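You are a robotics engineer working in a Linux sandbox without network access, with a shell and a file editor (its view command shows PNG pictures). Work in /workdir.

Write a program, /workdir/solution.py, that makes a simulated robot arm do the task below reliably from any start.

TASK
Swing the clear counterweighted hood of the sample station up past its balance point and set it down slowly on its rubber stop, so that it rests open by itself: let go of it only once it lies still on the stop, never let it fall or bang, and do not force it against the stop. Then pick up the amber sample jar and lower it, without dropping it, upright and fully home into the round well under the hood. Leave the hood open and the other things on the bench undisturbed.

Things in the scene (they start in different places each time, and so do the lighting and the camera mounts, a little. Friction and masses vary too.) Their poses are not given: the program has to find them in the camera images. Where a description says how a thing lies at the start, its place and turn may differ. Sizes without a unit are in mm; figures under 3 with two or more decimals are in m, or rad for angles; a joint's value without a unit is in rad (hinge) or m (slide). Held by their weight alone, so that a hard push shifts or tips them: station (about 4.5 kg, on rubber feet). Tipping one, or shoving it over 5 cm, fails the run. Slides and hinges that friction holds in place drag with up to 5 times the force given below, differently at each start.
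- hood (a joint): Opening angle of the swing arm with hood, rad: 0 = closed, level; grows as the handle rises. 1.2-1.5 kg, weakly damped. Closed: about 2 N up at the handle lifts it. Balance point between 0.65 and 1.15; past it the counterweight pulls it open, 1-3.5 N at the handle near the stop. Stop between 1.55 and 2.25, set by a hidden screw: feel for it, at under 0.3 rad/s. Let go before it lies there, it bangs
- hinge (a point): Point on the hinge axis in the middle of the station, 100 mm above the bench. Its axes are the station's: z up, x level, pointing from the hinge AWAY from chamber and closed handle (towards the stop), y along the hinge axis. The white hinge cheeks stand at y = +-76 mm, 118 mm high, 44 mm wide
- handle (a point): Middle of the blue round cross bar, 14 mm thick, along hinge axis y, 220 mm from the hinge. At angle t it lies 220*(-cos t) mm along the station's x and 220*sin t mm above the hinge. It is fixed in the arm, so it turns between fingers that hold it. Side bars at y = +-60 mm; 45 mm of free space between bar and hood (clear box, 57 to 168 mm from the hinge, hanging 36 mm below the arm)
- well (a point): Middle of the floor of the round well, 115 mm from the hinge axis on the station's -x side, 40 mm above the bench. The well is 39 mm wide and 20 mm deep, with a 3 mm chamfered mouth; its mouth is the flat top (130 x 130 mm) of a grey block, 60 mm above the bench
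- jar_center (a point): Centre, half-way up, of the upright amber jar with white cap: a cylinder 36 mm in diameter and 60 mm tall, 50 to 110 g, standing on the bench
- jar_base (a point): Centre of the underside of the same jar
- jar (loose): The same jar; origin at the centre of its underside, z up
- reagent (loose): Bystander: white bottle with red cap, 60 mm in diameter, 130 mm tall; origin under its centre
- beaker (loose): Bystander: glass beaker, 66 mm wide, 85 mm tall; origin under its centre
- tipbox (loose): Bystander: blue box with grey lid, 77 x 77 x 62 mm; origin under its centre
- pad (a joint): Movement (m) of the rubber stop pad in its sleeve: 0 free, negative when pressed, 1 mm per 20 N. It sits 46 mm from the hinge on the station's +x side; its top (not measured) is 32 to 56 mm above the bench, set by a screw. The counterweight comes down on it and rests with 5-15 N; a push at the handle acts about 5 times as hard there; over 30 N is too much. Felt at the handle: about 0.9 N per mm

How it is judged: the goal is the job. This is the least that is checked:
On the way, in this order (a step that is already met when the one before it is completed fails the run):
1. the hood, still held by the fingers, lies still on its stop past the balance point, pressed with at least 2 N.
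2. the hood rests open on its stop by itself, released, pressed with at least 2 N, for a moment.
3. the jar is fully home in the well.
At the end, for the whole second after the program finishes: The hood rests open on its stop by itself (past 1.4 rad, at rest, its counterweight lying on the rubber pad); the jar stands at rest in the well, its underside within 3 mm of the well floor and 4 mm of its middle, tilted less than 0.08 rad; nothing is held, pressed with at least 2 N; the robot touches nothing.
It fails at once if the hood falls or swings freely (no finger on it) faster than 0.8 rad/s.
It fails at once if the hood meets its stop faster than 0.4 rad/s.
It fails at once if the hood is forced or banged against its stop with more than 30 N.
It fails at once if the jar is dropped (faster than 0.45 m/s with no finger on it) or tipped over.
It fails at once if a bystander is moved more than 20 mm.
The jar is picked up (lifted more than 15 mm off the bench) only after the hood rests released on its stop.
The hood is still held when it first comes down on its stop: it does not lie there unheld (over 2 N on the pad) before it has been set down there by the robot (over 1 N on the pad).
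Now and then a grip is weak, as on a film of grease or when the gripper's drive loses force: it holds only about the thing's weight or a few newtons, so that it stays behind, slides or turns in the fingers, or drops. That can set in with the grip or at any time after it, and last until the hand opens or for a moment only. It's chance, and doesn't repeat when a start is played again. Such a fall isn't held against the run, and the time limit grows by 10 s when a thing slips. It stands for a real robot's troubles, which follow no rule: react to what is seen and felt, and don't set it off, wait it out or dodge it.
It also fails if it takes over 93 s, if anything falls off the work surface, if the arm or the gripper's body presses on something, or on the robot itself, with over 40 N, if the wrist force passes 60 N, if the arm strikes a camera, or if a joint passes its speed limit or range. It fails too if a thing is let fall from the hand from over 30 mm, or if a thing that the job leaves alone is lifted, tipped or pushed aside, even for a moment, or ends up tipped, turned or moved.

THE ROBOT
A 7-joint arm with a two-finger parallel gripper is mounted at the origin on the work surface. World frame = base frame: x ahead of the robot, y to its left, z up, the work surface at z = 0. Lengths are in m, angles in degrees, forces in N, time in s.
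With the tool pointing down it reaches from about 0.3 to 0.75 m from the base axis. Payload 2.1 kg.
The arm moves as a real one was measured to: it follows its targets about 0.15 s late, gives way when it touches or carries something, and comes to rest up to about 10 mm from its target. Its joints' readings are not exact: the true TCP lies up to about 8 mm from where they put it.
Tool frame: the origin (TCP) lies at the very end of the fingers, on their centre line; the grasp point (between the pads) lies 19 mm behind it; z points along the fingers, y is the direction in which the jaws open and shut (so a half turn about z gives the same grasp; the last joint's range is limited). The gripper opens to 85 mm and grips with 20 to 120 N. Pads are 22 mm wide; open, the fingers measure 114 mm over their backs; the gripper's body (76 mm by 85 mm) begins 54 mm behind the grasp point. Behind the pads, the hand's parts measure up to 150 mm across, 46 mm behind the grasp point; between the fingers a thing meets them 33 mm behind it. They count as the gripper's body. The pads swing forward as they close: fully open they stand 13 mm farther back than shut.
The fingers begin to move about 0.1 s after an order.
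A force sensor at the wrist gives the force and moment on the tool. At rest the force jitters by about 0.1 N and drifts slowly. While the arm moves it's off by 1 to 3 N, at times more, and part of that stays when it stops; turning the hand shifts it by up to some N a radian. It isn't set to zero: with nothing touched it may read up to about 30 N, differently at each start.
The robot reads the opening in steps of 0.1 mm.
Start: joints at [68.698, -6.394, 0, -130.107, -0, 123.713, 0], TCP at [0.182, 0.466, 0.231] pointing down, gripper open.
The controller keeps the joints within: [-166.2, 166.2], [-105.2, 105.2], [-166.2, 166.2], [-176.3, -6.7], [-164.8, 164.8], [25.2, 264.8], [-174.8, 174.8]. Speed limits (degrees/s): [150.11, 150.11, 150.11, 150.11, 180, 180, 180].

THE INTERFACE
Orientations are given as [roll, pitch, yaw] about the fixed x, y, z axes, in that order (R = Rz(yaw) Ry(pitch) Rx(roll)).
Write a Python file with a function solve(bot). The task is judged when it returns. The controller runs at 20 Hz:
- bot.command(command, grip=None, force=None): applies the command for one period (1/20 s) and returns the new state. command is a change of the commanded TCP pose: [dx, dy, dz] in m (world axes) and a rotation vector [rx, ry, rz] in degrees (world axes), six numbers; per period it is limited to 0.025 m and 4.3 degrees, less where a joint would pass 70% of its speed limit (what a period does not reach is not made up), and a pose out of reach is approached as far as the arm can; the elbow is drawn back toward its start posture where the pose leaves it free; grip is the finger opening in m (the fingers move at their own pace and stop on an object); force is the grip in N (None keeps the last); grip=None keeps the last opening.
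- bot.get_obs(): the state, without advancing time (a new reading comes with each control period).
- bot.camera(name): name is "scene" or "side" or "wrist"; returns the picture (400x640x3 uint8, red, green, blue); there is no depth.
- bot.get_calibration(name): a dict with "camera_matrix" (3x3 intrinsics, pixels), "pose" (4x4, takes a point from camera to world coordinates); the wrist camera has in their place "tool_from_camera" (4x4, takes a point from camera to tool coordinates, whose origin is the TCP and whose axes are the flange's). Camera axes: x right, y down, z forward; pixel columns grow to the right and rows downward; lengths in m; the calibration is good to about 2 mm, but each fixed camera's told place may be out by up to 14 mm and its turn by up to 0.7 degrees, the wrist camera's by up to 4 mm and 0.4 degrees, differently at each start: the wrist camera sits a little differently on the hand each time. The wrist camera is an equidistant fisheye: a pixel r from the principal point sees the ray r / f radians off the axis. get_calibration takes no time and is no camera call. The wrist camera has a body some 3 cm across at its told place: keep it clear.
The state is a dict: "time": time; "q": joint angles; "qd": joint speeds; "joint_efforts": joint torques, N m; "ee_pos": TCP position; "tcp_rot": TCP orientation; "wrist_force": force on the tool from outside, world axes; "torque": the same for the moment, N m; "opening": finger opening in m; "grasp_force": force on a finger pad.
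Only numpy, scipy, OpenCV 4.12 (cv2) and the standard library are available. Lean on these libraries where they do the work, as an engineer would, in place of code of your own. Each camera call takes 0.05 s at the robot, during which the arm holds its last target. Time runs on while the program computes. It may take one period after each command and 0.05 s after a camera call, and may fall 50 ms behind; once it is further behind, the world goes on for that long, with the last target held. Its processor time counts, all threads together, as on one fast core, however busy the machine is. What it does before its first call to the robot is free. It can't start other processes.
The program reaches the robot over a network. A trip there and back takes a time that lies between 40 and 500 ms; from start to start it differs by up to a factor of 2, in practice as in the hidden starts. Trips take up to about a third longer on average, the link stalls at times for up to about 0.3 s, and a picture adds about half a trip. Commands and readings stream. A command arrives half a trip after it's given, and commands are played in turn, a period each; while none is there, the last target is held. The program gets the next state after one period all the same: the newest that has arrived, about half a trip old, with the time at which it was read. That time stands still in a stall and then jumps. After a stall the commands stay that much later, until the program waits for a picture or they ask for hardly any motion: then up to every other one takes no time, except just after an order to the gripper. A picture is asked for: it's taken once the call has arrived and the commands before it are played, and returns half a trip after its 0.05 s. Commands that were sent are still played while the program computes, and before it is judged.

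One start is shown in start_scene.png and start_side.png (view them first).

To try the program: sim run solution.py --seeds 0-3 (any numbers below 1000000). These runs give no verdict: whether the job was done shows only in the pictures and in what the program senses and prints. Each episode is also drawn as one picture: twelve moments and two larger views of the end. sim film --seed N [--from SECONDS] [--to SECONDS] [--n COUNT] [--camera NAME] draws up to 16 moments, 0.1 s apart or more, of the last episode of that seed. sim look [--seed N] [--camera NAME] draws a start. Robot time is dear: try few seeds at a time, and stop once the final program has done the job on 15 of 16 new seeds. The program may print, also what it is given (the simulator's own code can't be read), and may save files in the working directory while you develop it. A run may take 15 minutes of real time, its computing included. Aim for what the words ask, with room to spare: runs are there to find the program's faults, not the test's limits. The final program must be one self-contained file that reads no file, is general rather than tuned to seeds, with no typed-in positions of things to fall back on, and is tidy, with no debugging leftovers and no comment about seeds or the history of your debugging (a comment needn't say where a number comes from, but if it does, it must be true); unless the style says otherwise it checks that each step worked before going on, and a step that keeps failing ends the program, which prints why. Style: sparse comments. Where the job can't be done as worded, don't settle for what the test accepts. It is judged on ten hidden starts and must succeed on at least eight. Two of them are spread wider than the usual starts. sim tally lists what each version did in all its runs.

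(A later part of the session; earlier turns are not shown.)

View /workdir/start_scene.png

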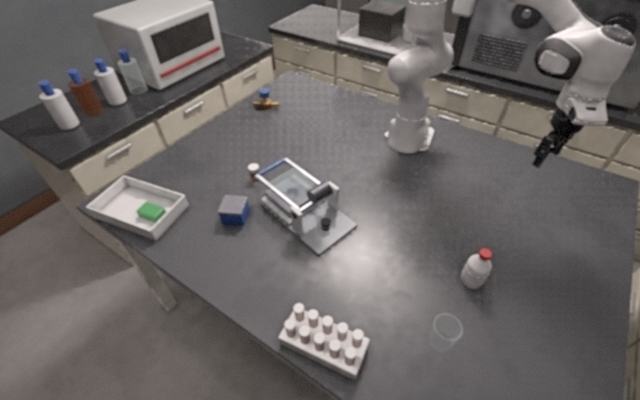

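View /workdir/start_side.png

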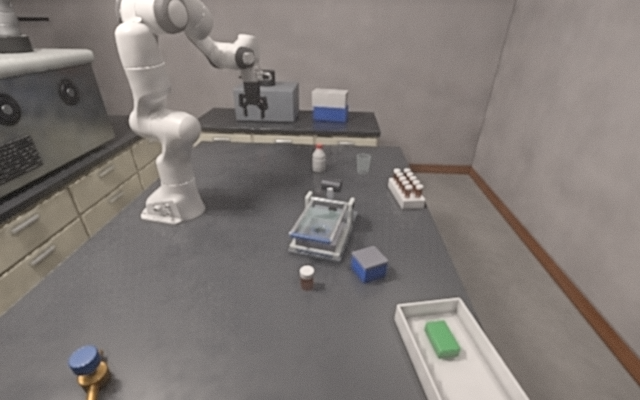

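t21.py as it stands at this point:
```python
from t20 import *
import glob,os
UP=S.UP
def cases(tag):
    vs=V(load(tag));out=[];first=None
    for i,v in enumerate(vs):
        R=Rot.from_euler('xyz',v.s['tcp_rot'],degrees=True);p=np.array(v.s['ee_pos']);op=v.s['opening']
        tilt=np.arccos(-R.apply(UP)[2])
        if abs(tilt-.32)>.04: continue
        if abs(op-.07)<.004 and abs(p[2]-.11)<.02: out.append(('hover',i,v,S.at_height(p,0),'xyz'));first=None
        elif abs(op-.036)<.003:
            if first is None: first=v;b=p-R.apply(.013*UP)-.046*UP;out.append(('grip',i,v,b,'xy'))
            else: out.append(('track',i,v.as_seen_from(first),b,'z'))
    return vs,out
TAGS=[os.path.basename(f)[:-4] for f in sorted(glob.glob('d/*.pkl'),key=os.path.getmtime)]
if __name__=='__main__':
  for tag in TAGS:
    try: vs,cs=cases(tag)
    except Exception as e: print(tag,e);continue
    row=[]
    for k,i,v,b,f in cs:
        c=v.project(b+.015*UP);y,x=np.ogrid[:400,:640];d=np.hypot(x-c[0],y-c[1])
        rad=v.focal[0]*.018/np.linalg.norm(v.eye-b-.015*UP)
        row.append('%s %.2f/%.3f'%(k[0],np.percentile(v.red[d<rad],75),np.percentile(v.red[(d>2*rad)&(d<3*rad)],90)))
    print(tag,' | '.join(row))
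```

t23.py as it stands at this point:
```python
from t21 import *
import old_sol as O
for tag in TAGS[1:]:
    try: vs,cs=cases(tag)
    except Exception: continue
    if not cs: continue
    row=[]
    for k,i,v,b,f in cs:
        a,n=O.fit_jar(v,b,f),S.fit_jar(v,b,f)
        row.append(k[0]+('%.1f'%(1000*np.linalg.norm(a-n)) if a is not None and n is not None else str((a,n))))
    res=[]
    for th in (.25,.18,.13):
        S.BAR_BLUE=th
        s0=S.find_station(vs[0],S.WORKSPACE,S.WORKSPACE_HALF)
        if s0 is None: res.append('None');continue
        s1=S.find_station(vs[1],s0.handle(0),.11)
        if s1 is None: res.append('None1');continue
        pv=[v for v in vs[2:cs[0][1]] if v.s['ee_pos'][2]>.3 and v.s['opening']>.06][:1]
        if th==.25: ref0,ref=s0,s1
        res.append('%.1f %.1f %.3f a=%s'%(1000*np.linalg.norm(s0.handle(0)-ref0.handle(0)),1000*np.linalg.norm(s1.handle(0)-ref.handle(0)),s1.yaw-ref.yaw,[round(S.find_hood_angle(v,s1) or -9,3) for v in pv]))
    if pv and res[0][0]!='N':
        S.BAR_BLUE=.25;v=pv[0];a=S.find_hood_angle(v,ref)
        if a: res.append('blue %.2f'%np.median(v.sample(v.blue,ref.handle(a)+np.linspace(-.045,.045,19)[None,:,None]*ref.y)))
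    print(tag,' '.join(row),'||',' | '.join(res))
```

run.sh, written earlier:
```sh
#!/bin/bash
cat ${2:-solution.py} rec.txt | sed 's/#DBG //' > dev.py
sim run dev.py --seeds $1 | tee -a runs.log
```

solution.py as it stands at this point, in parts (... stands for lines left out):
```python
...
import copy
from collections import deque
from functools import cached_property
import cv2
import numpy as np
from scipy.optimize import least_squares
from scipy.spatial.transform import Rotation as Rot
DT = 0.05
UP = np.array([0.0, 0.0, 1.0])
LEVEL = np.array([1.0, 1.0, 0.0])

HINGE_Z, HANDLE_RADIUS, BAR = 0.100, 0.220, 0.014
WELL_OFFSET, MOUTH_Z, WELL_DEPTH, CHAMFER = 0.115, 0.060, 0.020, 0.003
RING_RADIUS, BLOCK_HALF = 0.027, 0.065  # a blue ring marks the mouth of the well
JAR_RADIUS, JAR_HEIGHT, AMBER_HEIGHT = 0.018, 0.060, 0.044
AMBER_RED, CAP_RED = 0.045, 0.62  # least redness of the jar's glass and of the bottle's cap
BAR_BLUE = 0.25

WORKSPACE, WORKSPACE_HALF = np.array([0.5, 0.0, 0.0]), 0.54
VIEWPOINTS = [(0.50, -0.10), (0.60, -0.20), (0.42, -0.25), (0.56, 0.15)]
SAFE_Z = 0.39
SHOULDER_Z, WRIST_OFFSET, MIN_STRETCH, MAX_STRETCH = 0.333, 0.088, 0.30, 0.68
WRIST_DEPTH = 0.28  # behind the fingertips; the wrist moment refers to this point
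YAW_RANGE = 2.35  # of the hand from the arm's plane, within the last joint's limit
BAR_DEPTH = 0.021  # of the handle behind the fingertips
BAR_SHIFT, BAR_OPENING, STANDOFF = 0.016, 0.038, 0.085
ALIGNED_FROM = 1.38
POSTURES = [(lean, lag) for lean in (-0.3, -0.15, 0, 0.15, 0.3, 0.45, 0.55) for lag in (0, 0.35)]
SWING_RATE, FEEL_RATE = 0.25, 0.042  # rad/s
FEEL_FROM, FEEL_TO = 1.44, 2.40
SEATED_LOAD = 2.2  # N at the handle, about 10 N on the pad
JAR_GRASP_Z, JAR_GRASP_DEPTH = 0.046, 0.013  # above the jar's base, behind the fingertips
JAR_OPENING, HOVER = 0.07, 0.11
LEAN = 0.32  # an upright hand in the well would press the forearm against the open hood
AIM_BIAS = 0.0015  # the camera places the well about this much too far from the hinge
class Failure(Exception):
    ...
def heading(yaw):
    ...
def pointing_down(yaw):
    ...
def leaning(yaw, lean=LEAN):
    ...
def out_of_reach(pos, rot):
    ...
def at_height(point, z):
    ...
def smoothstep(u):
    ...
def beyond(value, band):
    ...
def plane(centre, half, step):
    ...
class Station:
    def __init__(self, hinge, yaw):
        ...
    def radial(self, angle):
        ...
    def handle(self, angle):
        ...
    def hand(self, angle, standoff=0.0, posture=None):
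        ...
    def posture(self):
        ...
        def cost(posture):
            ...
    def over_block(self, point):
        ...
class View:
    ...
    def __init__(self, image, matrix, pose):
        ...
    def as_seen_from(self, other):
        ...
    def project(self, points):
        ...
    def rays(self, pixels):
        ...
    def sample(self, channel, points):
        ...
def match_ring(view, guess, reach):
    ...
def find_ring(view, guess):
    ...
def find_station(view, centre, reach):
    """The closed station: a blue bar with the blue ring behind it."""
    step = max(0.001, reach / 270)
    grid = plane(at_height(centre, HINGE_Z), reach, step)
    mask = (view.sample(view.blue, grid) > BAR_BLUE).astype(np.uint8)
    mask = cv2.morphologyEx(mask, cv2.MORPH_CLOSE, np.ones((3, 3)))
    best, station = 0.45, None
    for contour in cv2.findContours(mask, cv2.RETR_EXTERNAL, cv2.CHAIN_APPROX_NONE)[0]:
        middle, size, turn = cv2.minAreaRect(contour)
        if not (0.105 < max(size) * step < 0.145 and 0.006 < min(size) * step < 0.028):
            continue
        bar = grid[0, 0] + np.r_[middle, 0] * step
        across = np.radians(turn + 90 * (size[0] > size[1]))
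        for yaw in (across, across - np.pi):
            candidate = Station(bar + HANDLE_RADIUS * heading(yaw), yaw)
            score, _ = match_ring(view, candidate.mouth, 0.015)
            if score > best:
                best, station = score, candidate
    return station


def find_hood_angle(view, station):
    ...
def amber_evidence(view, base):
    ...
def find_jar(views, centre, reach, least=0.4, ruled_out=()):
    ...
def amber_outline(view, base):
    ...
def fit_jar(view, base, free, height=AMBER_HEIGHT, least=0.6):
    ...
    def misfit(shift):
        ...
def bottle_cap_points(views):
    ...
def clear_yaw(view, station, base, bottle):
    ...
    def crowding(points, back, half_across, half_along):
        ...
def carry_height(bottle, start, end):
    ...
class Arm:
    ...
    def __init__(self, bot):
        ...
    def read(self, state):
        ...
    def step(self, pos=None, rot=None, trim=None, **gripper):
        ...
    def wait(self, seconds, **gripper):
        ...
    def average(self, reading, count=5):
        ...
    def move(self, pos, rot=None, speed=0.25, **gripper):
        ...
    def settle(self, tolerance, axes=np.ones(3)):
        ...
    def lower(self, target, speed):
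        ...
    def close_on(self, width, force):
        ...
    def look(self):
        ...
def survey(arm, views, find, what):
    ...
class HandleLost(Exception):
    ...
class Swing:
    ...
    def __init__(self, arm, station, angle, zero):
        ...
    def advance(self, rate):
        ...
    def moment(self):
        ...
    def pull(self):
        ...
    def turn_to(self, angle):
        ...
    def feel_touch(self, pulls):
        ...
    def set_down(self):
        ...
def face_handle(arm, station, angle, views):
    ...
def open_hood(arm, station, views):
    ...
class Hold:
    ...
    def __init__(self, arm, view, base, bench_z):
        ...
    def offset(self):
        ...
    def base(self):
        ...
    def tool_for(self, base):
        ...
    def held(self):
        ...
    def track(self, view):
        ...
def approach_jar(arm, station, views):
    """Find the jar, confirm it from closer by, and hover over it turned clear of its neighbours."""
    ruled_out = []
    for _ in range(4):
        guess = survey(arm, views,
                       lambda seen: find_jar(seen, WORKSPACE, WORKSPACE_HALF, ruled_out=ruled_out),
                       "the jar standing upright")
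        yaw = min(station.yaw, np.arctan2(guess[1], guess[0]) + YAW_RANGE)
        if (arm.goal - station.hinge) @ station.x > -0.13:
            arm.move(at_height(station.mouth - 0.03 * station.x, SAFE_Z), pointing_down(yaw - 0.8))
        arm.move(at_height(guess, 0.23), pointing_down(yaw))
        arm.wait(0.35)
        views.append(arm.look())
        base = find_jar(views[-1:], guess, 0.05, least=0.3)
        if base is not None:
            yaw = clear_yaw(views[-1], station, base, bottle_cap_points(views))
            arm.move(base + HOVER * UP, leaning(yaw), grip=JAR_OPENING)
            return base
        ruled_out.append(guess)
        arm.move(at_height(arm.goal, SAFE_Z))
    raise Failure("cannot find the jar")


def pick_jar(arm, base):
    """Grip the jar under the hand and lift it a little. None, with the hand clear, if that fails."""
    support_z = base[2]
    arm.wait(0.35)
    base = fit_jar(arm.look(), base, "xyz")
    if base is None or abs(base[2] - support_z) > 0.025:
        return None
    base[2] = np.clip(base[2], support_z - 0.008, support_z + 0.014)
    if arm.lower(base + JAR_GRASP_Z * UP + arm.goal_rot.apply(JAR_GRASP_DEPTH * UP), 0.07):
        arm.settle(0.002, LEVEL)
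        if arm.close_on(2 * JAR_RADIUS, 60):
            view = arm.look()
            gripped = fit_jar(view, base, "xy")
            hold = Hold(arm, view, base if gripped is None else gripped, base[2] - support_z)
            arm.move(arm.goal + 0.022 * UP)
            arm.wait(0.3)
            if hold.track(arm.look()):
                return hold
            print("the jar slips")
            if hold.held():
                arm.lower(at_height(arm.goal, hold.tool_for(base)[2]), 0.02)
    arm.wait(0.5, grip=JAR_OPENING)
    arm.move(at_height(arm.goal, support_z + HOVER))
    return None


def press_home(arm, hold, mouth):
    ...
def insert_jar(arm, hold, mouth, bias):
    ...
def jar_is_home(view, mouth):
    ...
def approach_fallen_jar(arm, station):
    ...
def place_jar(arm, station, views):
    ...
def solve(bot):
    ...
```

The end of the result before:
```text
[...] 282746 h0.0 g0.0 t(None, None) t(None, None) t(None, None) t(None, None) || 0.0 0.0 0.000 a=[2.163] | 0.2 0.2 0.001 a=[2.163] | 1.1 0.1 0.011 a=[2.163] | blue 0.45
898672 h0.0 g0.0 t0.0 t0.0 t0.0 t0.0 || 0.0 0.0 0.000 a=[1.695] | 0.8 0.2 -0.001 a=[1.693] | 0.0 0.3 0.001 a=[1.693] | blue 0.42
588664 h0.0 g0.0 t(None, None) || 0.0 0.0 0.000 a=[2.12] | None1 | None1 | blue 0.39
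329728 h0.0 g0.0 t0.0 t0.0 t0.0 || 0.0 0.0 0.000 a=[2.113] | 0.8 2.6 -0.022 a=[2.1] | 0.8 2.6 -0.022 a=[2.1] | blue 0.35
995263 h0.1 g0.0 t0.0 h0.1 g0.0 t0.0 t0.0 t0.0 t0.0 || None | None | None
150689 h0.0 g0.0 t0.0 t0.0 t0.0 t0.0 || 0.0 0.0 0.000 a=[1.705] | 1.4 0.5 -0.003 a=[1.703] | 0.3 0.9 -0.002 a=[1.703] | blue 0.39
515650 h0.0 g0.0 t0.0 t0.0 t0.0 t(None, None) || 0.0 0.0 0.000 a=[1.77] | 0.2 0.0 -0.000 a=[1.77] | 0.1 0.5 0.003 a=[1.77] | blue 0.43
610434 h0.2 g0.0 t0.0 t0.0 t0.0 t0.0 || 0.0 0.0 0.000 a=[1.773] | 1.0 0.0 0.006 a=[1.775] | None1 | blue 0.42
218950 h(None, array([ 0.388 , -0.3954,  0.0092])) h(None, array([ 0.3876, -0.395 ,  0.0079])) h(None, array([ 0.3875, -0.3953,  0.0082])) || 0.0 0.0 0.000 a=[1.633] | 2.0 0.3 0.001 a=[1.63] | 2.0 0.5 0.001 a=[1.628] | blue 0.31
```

```bash
cd /workdir && cat > t24.py <<'E'
from t21 import *
T=[]
for tag in ['519058','547065','161912','877036','023959','560671','782038','588664','213758','329728','610434','218950']:
    vs=V(load(tag));s0=S.find_station(vs[0],S.WORKSPACE,S.WORKSPACE_HALF);v=vs[1]
    g=S.plane(s0.handle(0),.11,.001);b=v.sample(v.blue,g)
    im=np.dstack([v.sample(v.im[...,k].astype(np.float32),g) for k in (2,1,0)]).astype(np.uint8)
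    m=np.dstack([b>.32,b>.25,b>.18]).astype(np.uint8)*255
    cv2.putText(im,tag+' %.2f'%v.s['ee_pos'][2],(2,14),0,.5,(0,255,255))
    T.append(np.hstack([im,m]))
cv2.imwrite('m.png',np.vstack([np.hstack(T[i:i+3]) for i in range(0,12,3)]))
E
python3 t24.py
```

View /workdir/m.png

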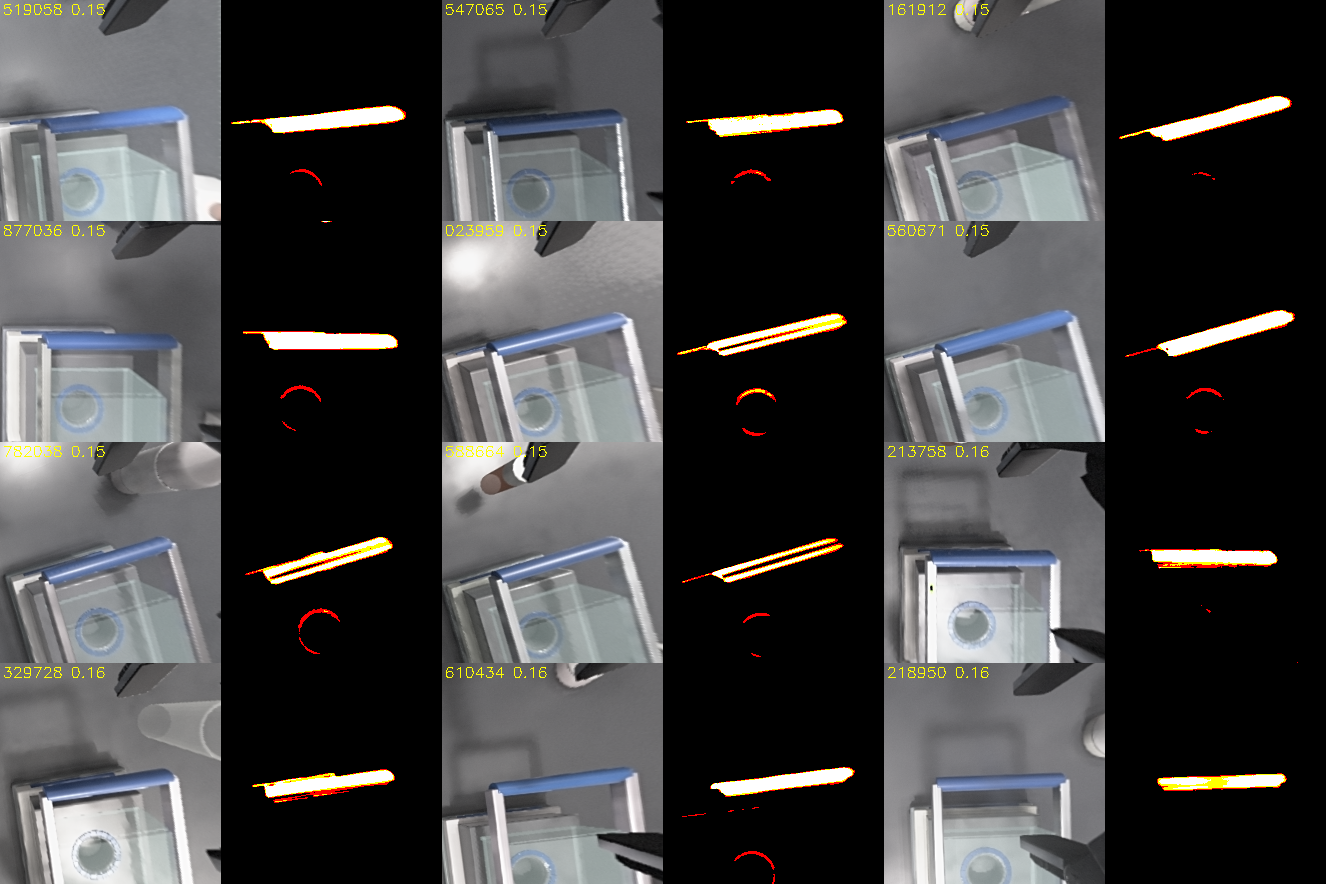

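```bash
cd /workdir && python3 - <<'E'
s=open('work.py').read()
def rep(a,b):
    global s
    assert s.count(a)==1,a
    s=s.replace(a,b)
rep('BAR_BLUE = 0.25','BAR_BLUE = 0.19')
rep('''    mask = cv2.morphologyEx(mask, cv2.MORPH_CLOSE, np.ones((3, 3)))
''','''    thinner_than_bar = cv2.getStructuringElement(cv2.MORPH_ELLIPSE, (round(0.006 / step) | 1,) * 2)
    mask = cv2.morphologyEx(mask, cv2.MORPH_CLOSE, np.ones((3, 3)))
    mask = cv2.morphologyEx(mask, cv2.MORPH_OPEN, thinner_than_bar)
''')
open('work.py','w').write(s)
E
grep -v '#DBG' work.py > solution.py
cat > t23.py <<'E'
from t21 import *
import old_sol as O
for tag in TAGS[1:]:
    try: vs,cs=cases(tag)
    except Exception: continue
    if not cs: continue
    row=[];hb=None
    for k,i,v,b,f in cs:
        if k=='hover': b0=b
        elif k=='grip': b0=hb if hb is not None else b
        n=S.fit_jar(v,b0,f)
        row.append(k[0]+('%.1f'%(1000*np.linalg.norm(b0-n)) if n is not None else 'None'))
        if k=='hover': hb=n
        if k=='grip' and n is not None: b0=n
    k=0
    if O.find_station(vs[0],S.WORKSPACE,S.WORKSPACE_HALF) is None: k=1;print('old none',S.find_station(vs[0],S.WORKSPACE,S.WORKSPACE_HALF))
    r=[]
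    for M in (O,S):
        s0=M.find_station(vs[k],S.WORKSPACE,S.WORKSPACE_HALF);s1=s0 and M.find_station(vs[k+1],s0.handle(0),.11);r.append((s0,s1))
    def d(a,b): return 'None' if a is None or b is None else '%5.1f %5.1f %6.3f'%(1000*(a.handle(0)-b.handle(0))@a.x,1000*(a.handle(0)-b.handle(0))@a.y,a.yaw-b.yaw)
    print(tag,' '.join(row),'|| far',d(r[0][0],r[1][0]),'| near',d(r[0][1],r[1][1]),'| far-near',d(*r[1]))
E
python3 t23.py
```

```text
642966 g3.0 t0.8 t1.1 t1.0 t1.0 || far   0.2  -0.8  0.002 | near  -0.1   1.7  0.000 | far-near  -7.3  -0.5 -0.009
499511 g2.5 t0.1 t0.2 t0.0 t0.0 || far   2.9   0.3  0.048 | near  -0.0   0.4 -0.007 | far-near -10.7  -1.2 -0.012
885506 g1.7 t0.0 t0.1 t0.6 t0.6 || far   0.0   1.0  0.005 | near   0.0  -0.4 -0.011 | far-near  -8.6  -2.1 -0.028
356478 g3.5 t1.5 t11.6 t11.7 t11.5 t11.5 t12.0 || far   2.6  -0.3 -0.020 | near   0.0   0.4  0.004 | far-near  -8.9  -6.8 -0.010
519058 h10.1 g3.9 t1.4 t1.4 t1.4 t1.5 || far   0.1   0.1  0.000 | near None | far-near  -9.7   2.5 -0.016
547065 h10.4 g2.9 t0.1 t0.3 t0.4 t0.4 || far  -0.4   0.1 -0.004 | near None | far-near -12.1   0.9 -0.020
161912 h9.1 g3.6 t2.1 t2.9 t2.7 tNone || far   0.1  -0.7  0.004 | near None | far-near  -9.4   4.0 -0.016
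560671 h6.9 g5.2 t2.9 t2.9 t2.8 t2.9 || far   0.1   0.9 -0.003 | near   0.0   1.3 -0.007 | far-near  -4.8   9.6 -0.014
877036 h10.9 g1.7 t0.1 t0.1 t0.2 t0.1 || far   0.0   0.0  0.000 | near None | far-near  -9.0  -1.0  0.000
782038 h7.4 g7.9 t0.0 t0.5 t0.3 t0.7 || far   3.1  -0.5  0.055 | near  -0.2   2.2 -0.005 | far-near  -8.9  -5.2 -0.020
717712 h2.2 g3.0 t1.5 t1.4 t0.8 t1.0 || far  -0.2   0.4 -0.005 | near   0.4   0.3  0.013 | far-near  -5.6   6.3 -0.019
213758 h5.3 g7.4 t0.0 t0.5 t0.7 t0.6 || far  -0.3   0.1  0.023 | near  -0.6   0.5 -0.017 | far-near  -6.0  -1.6 -0.023
023959 h6.2 g2.0 t0.9 t0.3 t0.3 t0.0 || far  -0.4   1.3  0.009 | near None | far-near  -3.9   0.8 -0.023
662088 h7.7 g2.8 t0.4 t0.2 t0.3 t0.1 || far   0.2   0.0  0.004 | near  -0.1   1.1  0.002 | far-near -10.0  -2.2 -0.020
282746 h9.5 g5.7 t0.1 t0.3 t0.3 t0.3 || far   0.1   1.0  0.004 | near None | far-near None
898672 h9.6 g2.6 t0.3 t0.1 t0.1 t0.2 || far   0.0   0.9  0.005 | near   0.1   2.0  0.004 | far-near  -6.3  -1.6 -0.013
588664 h14.4 g4.5 t1.5 || far   0.0   1.5  0.000 | near  -0.1  -0.0  0.004 | far-near  -9.2  -0.5 -0.015
329728 h10.4 g1.5 t1.0 t0.7 t0.5 || far  -0.2  -1.0  0.000 | near  -2.3   5.8  0.022 | far-near  -9.7  -2.4 -0.010
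old none None
995263 h7.2 g1.2 t13.3 h8.7 g0.5 t0.0 t0.1 t0.6 t1.0 || far   0.5   1.0  0.012 | near None | far-near None
150689 h11.3 g2.7 t1.6 t1.7 t1.5 t1.7 || far   0.9   1.0  0.004 | near   0.2   0.5  0.002 | far-near  -8.5   2.2  0.001
515650 h7.6 g1.7 t0.1 t4.2 t4.4 t4.4 || far   0.1   1.0  0.008 | near   0.1   1.0 -0.006 | far-near  -8.5   4.2 -0.023
610434 h11.3 g3.8 t0.1 t0.1 t1.2 t1.3 || far   0.4   0.3  0.014 | near  -0.0   0.9 -0.005 | far-near -10.4   8.5 -0.019
218950 h12.3 h11.9 h12.6 || far   0.2   1.0  0.010 | near  -0.3  -0.4 -0.001 | far-near  -9.4   4.6 -0.015
```

```bash
cd /workdir && cat > t24.py <<'E'
from t21 import *
T=[]
for tag,k,j in [('282746',0,1),('995263',1,0),('995263',1,2),('995263',1,3)]:
    vs=V(load(tag));s0=S.find_station(vs[k],S.WORKSPACE,S.WORKSPACE_HALF);v=vs[j]
    g=S.plane(s0.handle(0),.11,.001);b=v.sample(v.blue,g)
    im=np.dstack([v.sample(v.im[...,k].astype(np.float32),g) for k in (2,1,0)]).astype(np.uint8)
    m=np.dstack([b>.32,b>.25,b>.19]).astype(np.uint8)*255
    cv2.putText(im,tag+' %.2f'%v.s['ee_pos'][2],(2,14),0,.5,(0,255,255))
    T.append(np.hstack([im,m,cv2.resize(v.im[...,::-1],(354,221))]))
cv2.imwrite('m.png',cv2.resize(np.vstack(T),None,fx=1.5,fy=1.5))
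E
python3 t24.py
```

View /workdir/m.png

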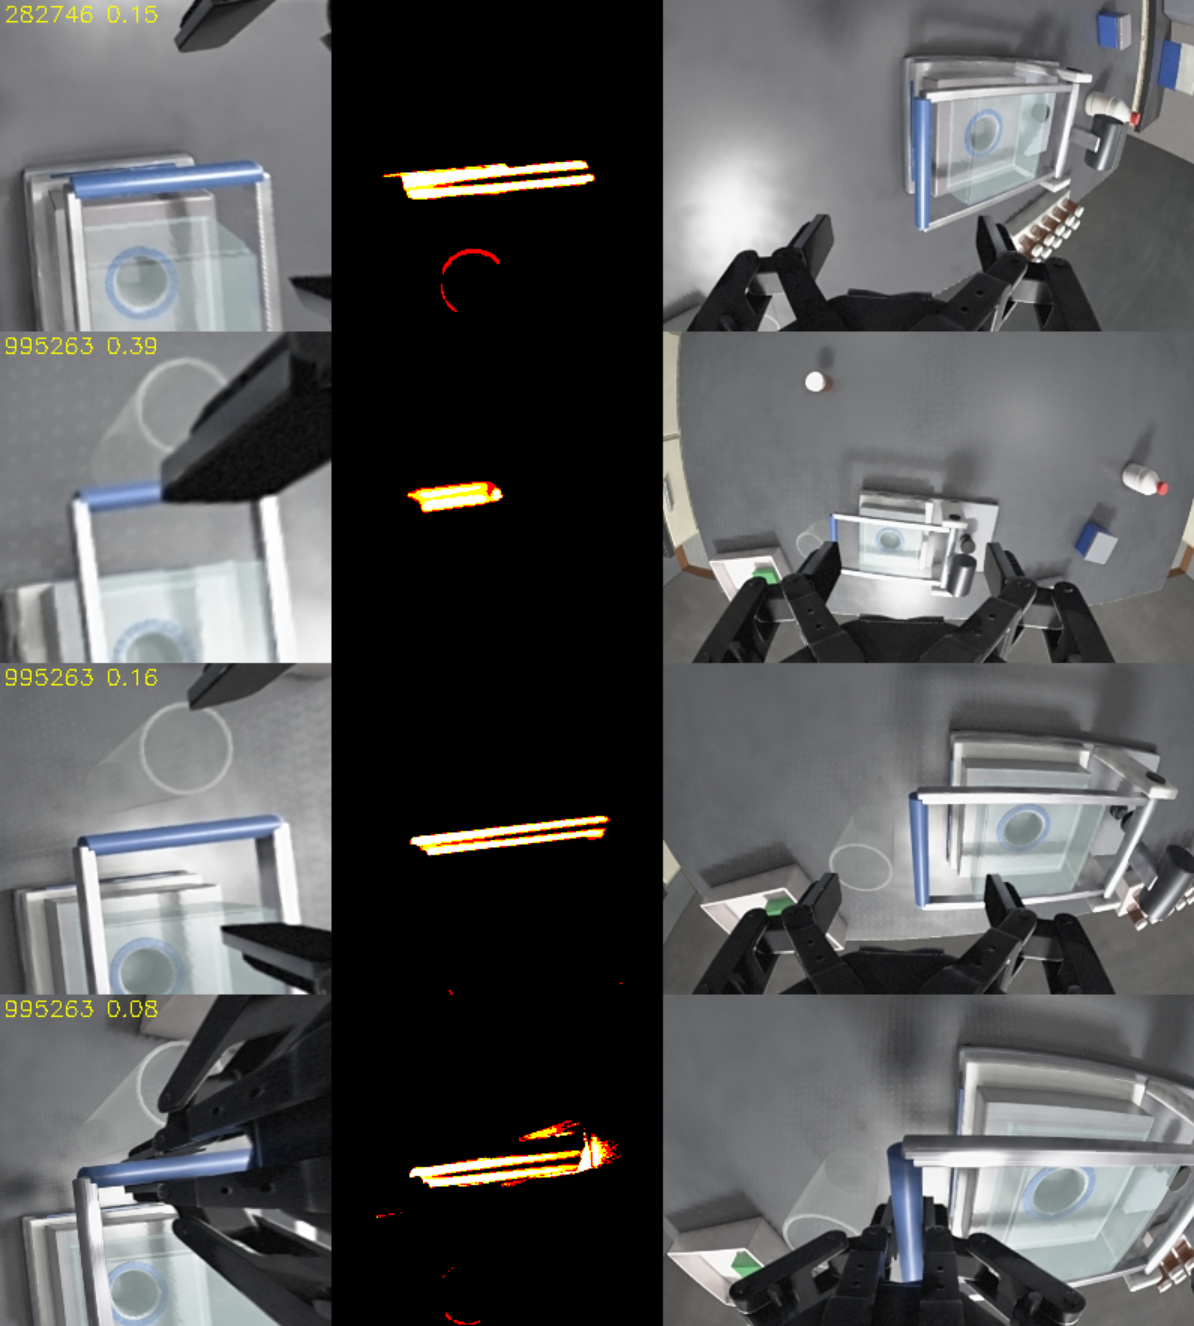

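```bash
cd /workdir && python3 - <<'E'
s=open('work.py').read()
def rep(a,b):
    global s
    assert s.count(a)==1,a
    s=s.replace(a,b)
rep('''    thinner_than_bar = cv2.getStructuringElement(cv2.MORPH_ELLIPSE, (round(0.006 / step) | 1,) * 2)
    mask = cv2.morphologyEx(mask, cv2.MORPH_CLOSE, np.ones((3, 3)))
    mask = cv2.morphologyEx(mask, cv2.MORPH_OPEN, thinner_than_bar)
''','''    kernel = cv2.getStructuringElement(cv2.MORPH_ELLIPSE, (round(0.006 / step) | 1,) * 2)
    for operation in (cv2.MORPH_CLOSE, cv2.MORPH_OPEN):  # bridge highlights, then drop thin stripes
        mask = cv2.morphologyEx(mask, operation, kernel)
''')
rep('''        arm.move(at_height(guess, 0.23), pointing_down(yaw))
        arm.wait(0.35)
        views.append(arm.look())
        base = find_jar(views[-1:], guess, 0.05, least=0.3)
        if base is not None:
            yaw = clear_yaw(views[-1], station, base, bottle_cap_points(views))
            #DBG print('yaw', yaw, station.yaw, base)
            arm.move(base + HOVER * UP, leaning(yaw), grip=JAR_OPENING)
            return base
''','''        for aside in (0.0, 0.07):  # a step aside moves the glare
            arm.move(at_height(guess - aside * station.y, 0.23), pointing_down(yaw))
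            arm.wait(0.35)
            views.append(arm.look())
            base = find_jar(views[-1:], guess, 0.05, least=0.3)
            if base is not None:
                yaw = clear_yaw(views[-1], station, base, bottle_cap_points(views))
                #DBG print('yaw', yaw, station.yaw, base)
                arm.move(base + HOVER * UP, leaning(yaw), grip=JAR_OPENING)
                return base
''')
rep('''def pick_jar(arm, base):
    """Grip the jar under the hand and lift it a little. None, with the hand clear, if that fails."""
    support_z = base[2]
    arm.wait(0.35)
    base = fit_jar(arm.look(), base, "xyz")
    if base is None or abs(base[2] - support_z) > 0.025:
        return None
    base[2] = np.clip(base[2], support_z - 0.008, support_z + 0.014)
''','''def measure_jar(arm, guess):
    """Base of the jar under the hand; if the picture fails, from a little to either side."""
    for aside in (0.0, 0.03, -0.03):
        if aside:
            arm.move(guess + (HOVER + 0.035) * UP + arm.goal_rot.apply([0, aside, 0]))
        arm.wait(0.35)
        base = fit_jar(arm.look(), guess, "xyz")
        if base is not None and abs(base[2] - guess[2]) < 0.025:
            if aside:
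                arm.move(at_height(base, guess[2] + HOVER))
                arm.wait(0.3)
            return at_height(base, np.clip(base[2], guess[2] - 0.008, guess[2] + 0.014))
    raise Failure("cannot see the jar standing under the hand")


def pick_jar(arm, guess):
    """Grip the jar under the hand and lift it a little. None, with the hand clear, if that fails."""
    base, support_z = measure_jar(arm, guess), guess[2]
''')
open('work.py','w').write(s)
E
grep -v '#DBG' work.py > solution.py; python3 t23.py | cut -d'|' -f3-
```

```text
 far   0.2  -0.8  0.002 | near  -0.1   1.7  0.000 | far-near  -7.3  -0.5 -0.009
 far   2.9   0.3  0.048 | near  -0.0   0.4 -0.007 | far-near -10.7  -1.2 -0.012
 far   0.0   1.0  0.005 | near   0.0  -0.4 -0.011 | far-near  -8.6  -2.1 -0.028
 far   2.6  -0.8 -0.020 | near  -0.0   0.4  0.001 | far-near  -8.9  -6.2 -0.012
 far   0.1   0.1  0.000 | near None | far-near  -9.7   2.0 -0.016
 far  -0.4   0.1 -0.004 | near None | far-near -12.1   0.5 -0.020
 far   0.1  -0.7  0.004 | near None | far-near  -9.4   3.6 -0.016
 far   0.1   0.9 -0.003 | near   0.0   1.3 -0.007 | far-near  -4.8   9.6 -0.014
 far   0.0   0.0  0.000 | near None | far-near  -9.0  -1.5  0.000
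 far   3.1  -0.5  0.055 | near  -0.2   1.8 -0.005 | far-near  -8.9  -5.5 -0.020
 far  -0.2   0.4 -0.005 | near   0.4   0.3  0.013 | far-near  -5.6   6.3 -0.019
 far  -0.3   0.1  0.023 | near  -0.6   0.5 -0.017 | far-near  -6.0  -1.6 -0.023
 far  -0.4   1.0  0.009 | near None | far-near  -4.0   1.3 -0.023
 far   0.2   0.0  0.004 | near  -0.1   1.1  0.002 | far-near -10.0  -2.2 -0.020
 far   0.1   1.0  0.004 | near  -0.2   5.4  0.002 | far-near  -8.8  -0.7  0.007
 far   0.0   0.9  0.005 | near   0.1   2.0  0.004 | far-near  -6.3  -1.6 -0.013
 far   0.0   1.5  0.000 | near  -0.1   0.4  0.004 | far-near  -9.2   0.0 -0.015
 far  -0.2  -1.0  0.000 | near  -2.5   5.4  0.022 | far-near  -9.9  -2.8 -0.010
old none None
 far   0.5   1.0  0.012 | near   0.2   0.3 -0.013 | far-near  -6.0   8.0 -0.039
 far   0.9   1.0  0.004 | near   0.2   0.5  0.002 | far-near  -8.5   2.2  0.001
 far   0.1   1.0  0.008 | near   0.1   0.5 -0.006 | far-near  -8.5   3.7 -0.023
 far   0.4   0.3  0.014 | near  -0.0   1.4 -0.005 | far-near -10.4   9.0 -0.019
 far   0.2   1.0  0.010 | near  -0.3  -0.4 -0.001 | far-near  -9.4   4.6 -0.015
```

```bash
cd /workdir && cat > t25.py <<'E'
from t21 import *
import old_sol as O
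for tag in TAGS[12:-1]:
    vs=V(load(tag));v=vs[-1];p=np.array(v.s['ee_pos']);R=Rot.from_euler('xyz',v.s['tcp_rot'],degrees=True)
    m=S.at_height(p-R.apply(.013*UP),0.068)
    print(tag,O.jar_is_home(v,m),S.jar_is_home(v,m),end='; ')
E
python3 t25.py; awk 'length>110' solution.py; sim run solution.py --seeds 106 | tee -a final.log;  sim run solution.py --seeds 108-111 | tee -a final.log
cat > sheet.py <<'E'
import cv2,numpy as np,sys,glob,os
out=[]
for s in sys.argv[1:]:
    im=cv2.imread(max(glob.glob(f'pics/film_*_{s}.png'),key=os.path.getmtime))
    r=np.hstack([cv2.resize(im[0:225,0:300],(450,338)),cv2.resize(im[450:675,900:1200],(450,338)),cv2.resize(im[675:],(900,338))])
    cv2.putText(r,s,(5,330),0,.8,(0,255,255),2);out.append(r)
cv2.imwrite('m.png',np.vstack(out))
E
python3 sheet.py 106 108 109 110 111
```

View /workdir/m.png

```text
642966 True True; 499511 True True; 885506 True True; 356478 True True; 519058 True True; 547065 True True; 161912 True True; 560671 True True; 877036 True True; 782038 True True; 717712 True True; 213758 True True; 023959 True True; 662088 True True; 282746 True True; 898672 True True; 588664 False False; 329728 True True; 995263 True True; 150689 True True; 515650 True True; 610434 True True; seed 106: ran (53.19 s, 0.05 s of it while the program computed)
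  peaks (forces smoothed over 0.04 s; joint_speed as a share of its limit): {'wrist_N': 9.04, 'joint_speed': 0.48}
  printed:
    done: the hood is open and the jar is in the well
seed 106 drawn, picture: /workdir/pics/film_48_106.png
1 run
seed 108: ran (57.22 s, 0.06 s of it while the program computed)
  peaks (forces smoothed over 0.04 s; joint_speed as a share of its limit): {'wrist_N': 8.72, 'joint_speed': 0.51}
  printed:
    done: the hood is open and the jar is in the well
seed 109: ran (54.88 s, 0.07 s of it while the program computed)
  peaks (forces smoothed over 0.04 s; joint_speed as a share of its limit): {'wrist_N': 7.37, 'joint_speed': 0.41}
  printed:
    done: the hood is open and the jar is in the well
seed 110: ran (58.01 s, 0.07 s of it while the program computed)
  peaks (forces smoothed over 0.04 s; joint_speed as a share of its limit): {'wrist_N': 8.95, 'joint_speed': 0.5}
  printed:
    done: the hood is open and the jar is in the well
seed 111: ran (51.38 s, 0.06 s of it while the program computed)
  peaks (forces smoothed over 0.04 s; joint_speed as a share of its limit): {'wrist_N': 8.98, 'joint_speed': 0.46}
  printed:
    done: the hood is open and the jar is in the well
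seed 108 drawn, picture: /workdir/pics/film_52_108.png
seed 109 drawn, picture: /workdir/pics/film_52_109.png
seed 110 drawn, picture: /workdir/pics/film_52_110.png
seed 111 drawn, picture: /workdir/pics/film_52_111.png
4 run
```

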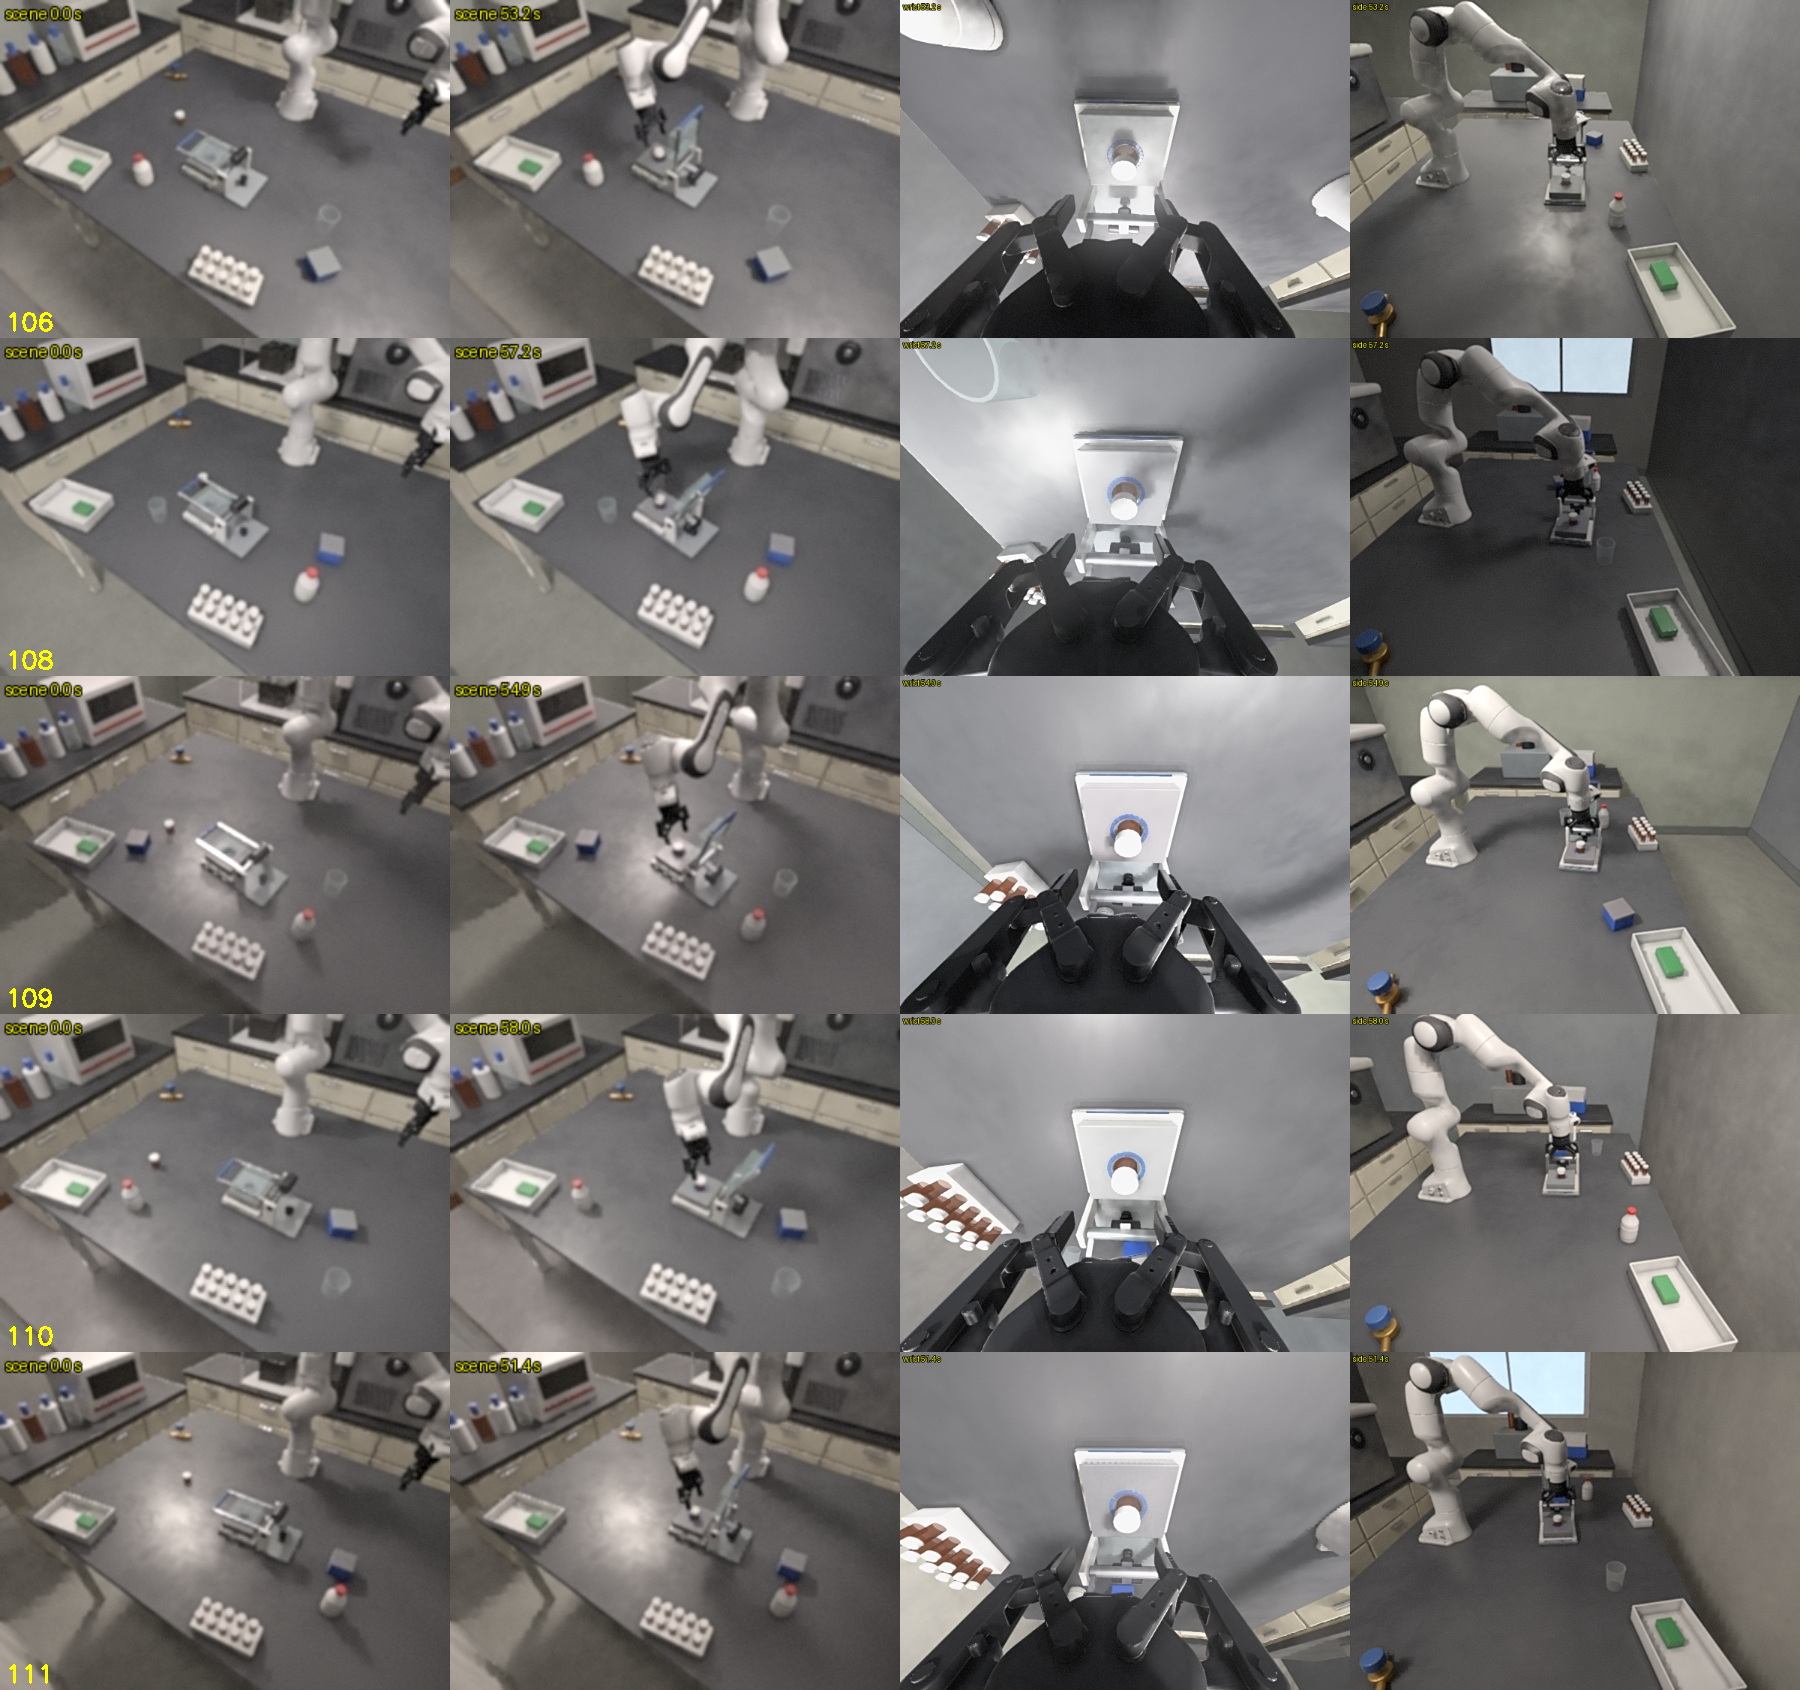

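```bash
cd /workdir && ./run.sh 106 work.py | grep -v cand; cat > t26.py <<'E'
from t21 import *
vs=V(load('218950'));T=[]
st=S.find_station(vs[1],S.find_station(vs[0],S.WORKSPACE,S.WORKSPACE_HALF).handle(0),.11)
m=st.mouth+.008*UP
for v in vs[-4:]:
    sc,c=S.match_ring(v,m,.022)
    outward=S.heading(np.linspace(0,2*np.pi,60,endpoint=False));radii=.027+np.linspace(-.007,.007,57)
    b=v.sample(v.blue,c+outward[:,None]*radii[:,None]);con=b.max(1)-np.maximum(b[:,:4].mean(1),b[:,-4:].mean(1))
    print(round(sc,2),np.percentile(con,[25,50,75,85]).round(3),S.find_ring(v,m))
    g=S.plane(c,.05,.0003);im=np.dstack([v.sample(v.im[...,k].astype(np.float32),g) for k in (2,1,0)]).astype(np.uint8)
    T.append(np.vstack([im,np.dstack([(v.sample(v.blue,g)*1000+50).clip(0,255).astype(np.uint8)]*3)]))
cv2.imwrite('m.png',np.hstack(T))
E
python3 t26.py
```

View /workdir/m.png

```text
seed 106: ran (61.17 s, 0.06 s of it while the program computed)
  peaks (forces smoothed over 0.04 s; joint_speed as a share of its limit): {'wrist_N': 9.23, 'joint_speed': 0.48}
  printed:
    held 11.825 [ 0.5491 -0.0127  0.1   ] 1.5350971850146025 (0, 0)
      load 24.9417 1.669 2.01
      load 25.6917 1.675 2.91
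    down 26.4417 [-0.007   0.0013  0.0071]
    angle 28.8833 1.6300000000000014 1.675362568566281
    yaw 1.5350971850146025 1.5350971850146025 [ 0.388 -0.394  0.   ]
       fit xyz [ 0.388  -0.3952  0.0086] [ 0.     -0.0012  0.0086] 1.0
       fit xy [ 0.3891 -0.3952  0.0086] [0.0011 0.    ] 1.0
    lifted 38.575 [-0.0137  0.0005  0.0293] [ 0.3954 -0.4031  0.0256]
       fit z [ 0.3891 -0.3952 -0.0046] [-0.0131] 0.79
    the jar slips
       fit xyz [ 0.39   -0.3966  0.0083] [ 0.002  -0.0026  0.0083] 1.0
       fit xy [ 0.3913 -0.396   0.0083] [0.0013 0.0006] 1.0
    lifted 46.1667 [-0.0119  0.0008  0.0274] [ 0.3973 -0.4031  0.0267]
       fit z [ 0.3913 -0.396   0.0084] [0.0002] 1.0
       fit z [ 0.3913 -0.396   0.0083] [-0.] 1.0
    ring 50.8667 [ 0.5364 -0.1268  0.0683] [-0.0005  0.0015  0.0357]
       fit z [ 0.3913 -0.396   0.008 ] [-0.0002] 0.72
    ring 52.3417 [ 0.5365 -0.1264  0.0683] [-0.0008  0.0016  0.0185]
    press 56.8 0.00018003930083292097 [-0.8226 -0.0708  4.9762] [0. 0. 0.]
       fit xy [ 0.5363 -0.1283  0.0653] [ 0.    -0.002] 0.96
    done: the hood is open and the jar is in the well
    tag 218950
seed 106 drawn, picture: /workdir/pics/film_53_106.png
1 run
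0.67 [0.063 0.087 0.144 0.165] [ 0.5364 -0.1266  0.068 ]
0.65 [0.057 0.074 0.17  0.197] [ 0.5366 -0.1263  0.068 ]
0.68 [0.004 0.099 0.138 0.156] [ 0.5372 -0.1256  0.068 ]
0.69 [0.013 0.106 0.15  0.163] [ 0.5363 -0.1262  0.068 ]
```

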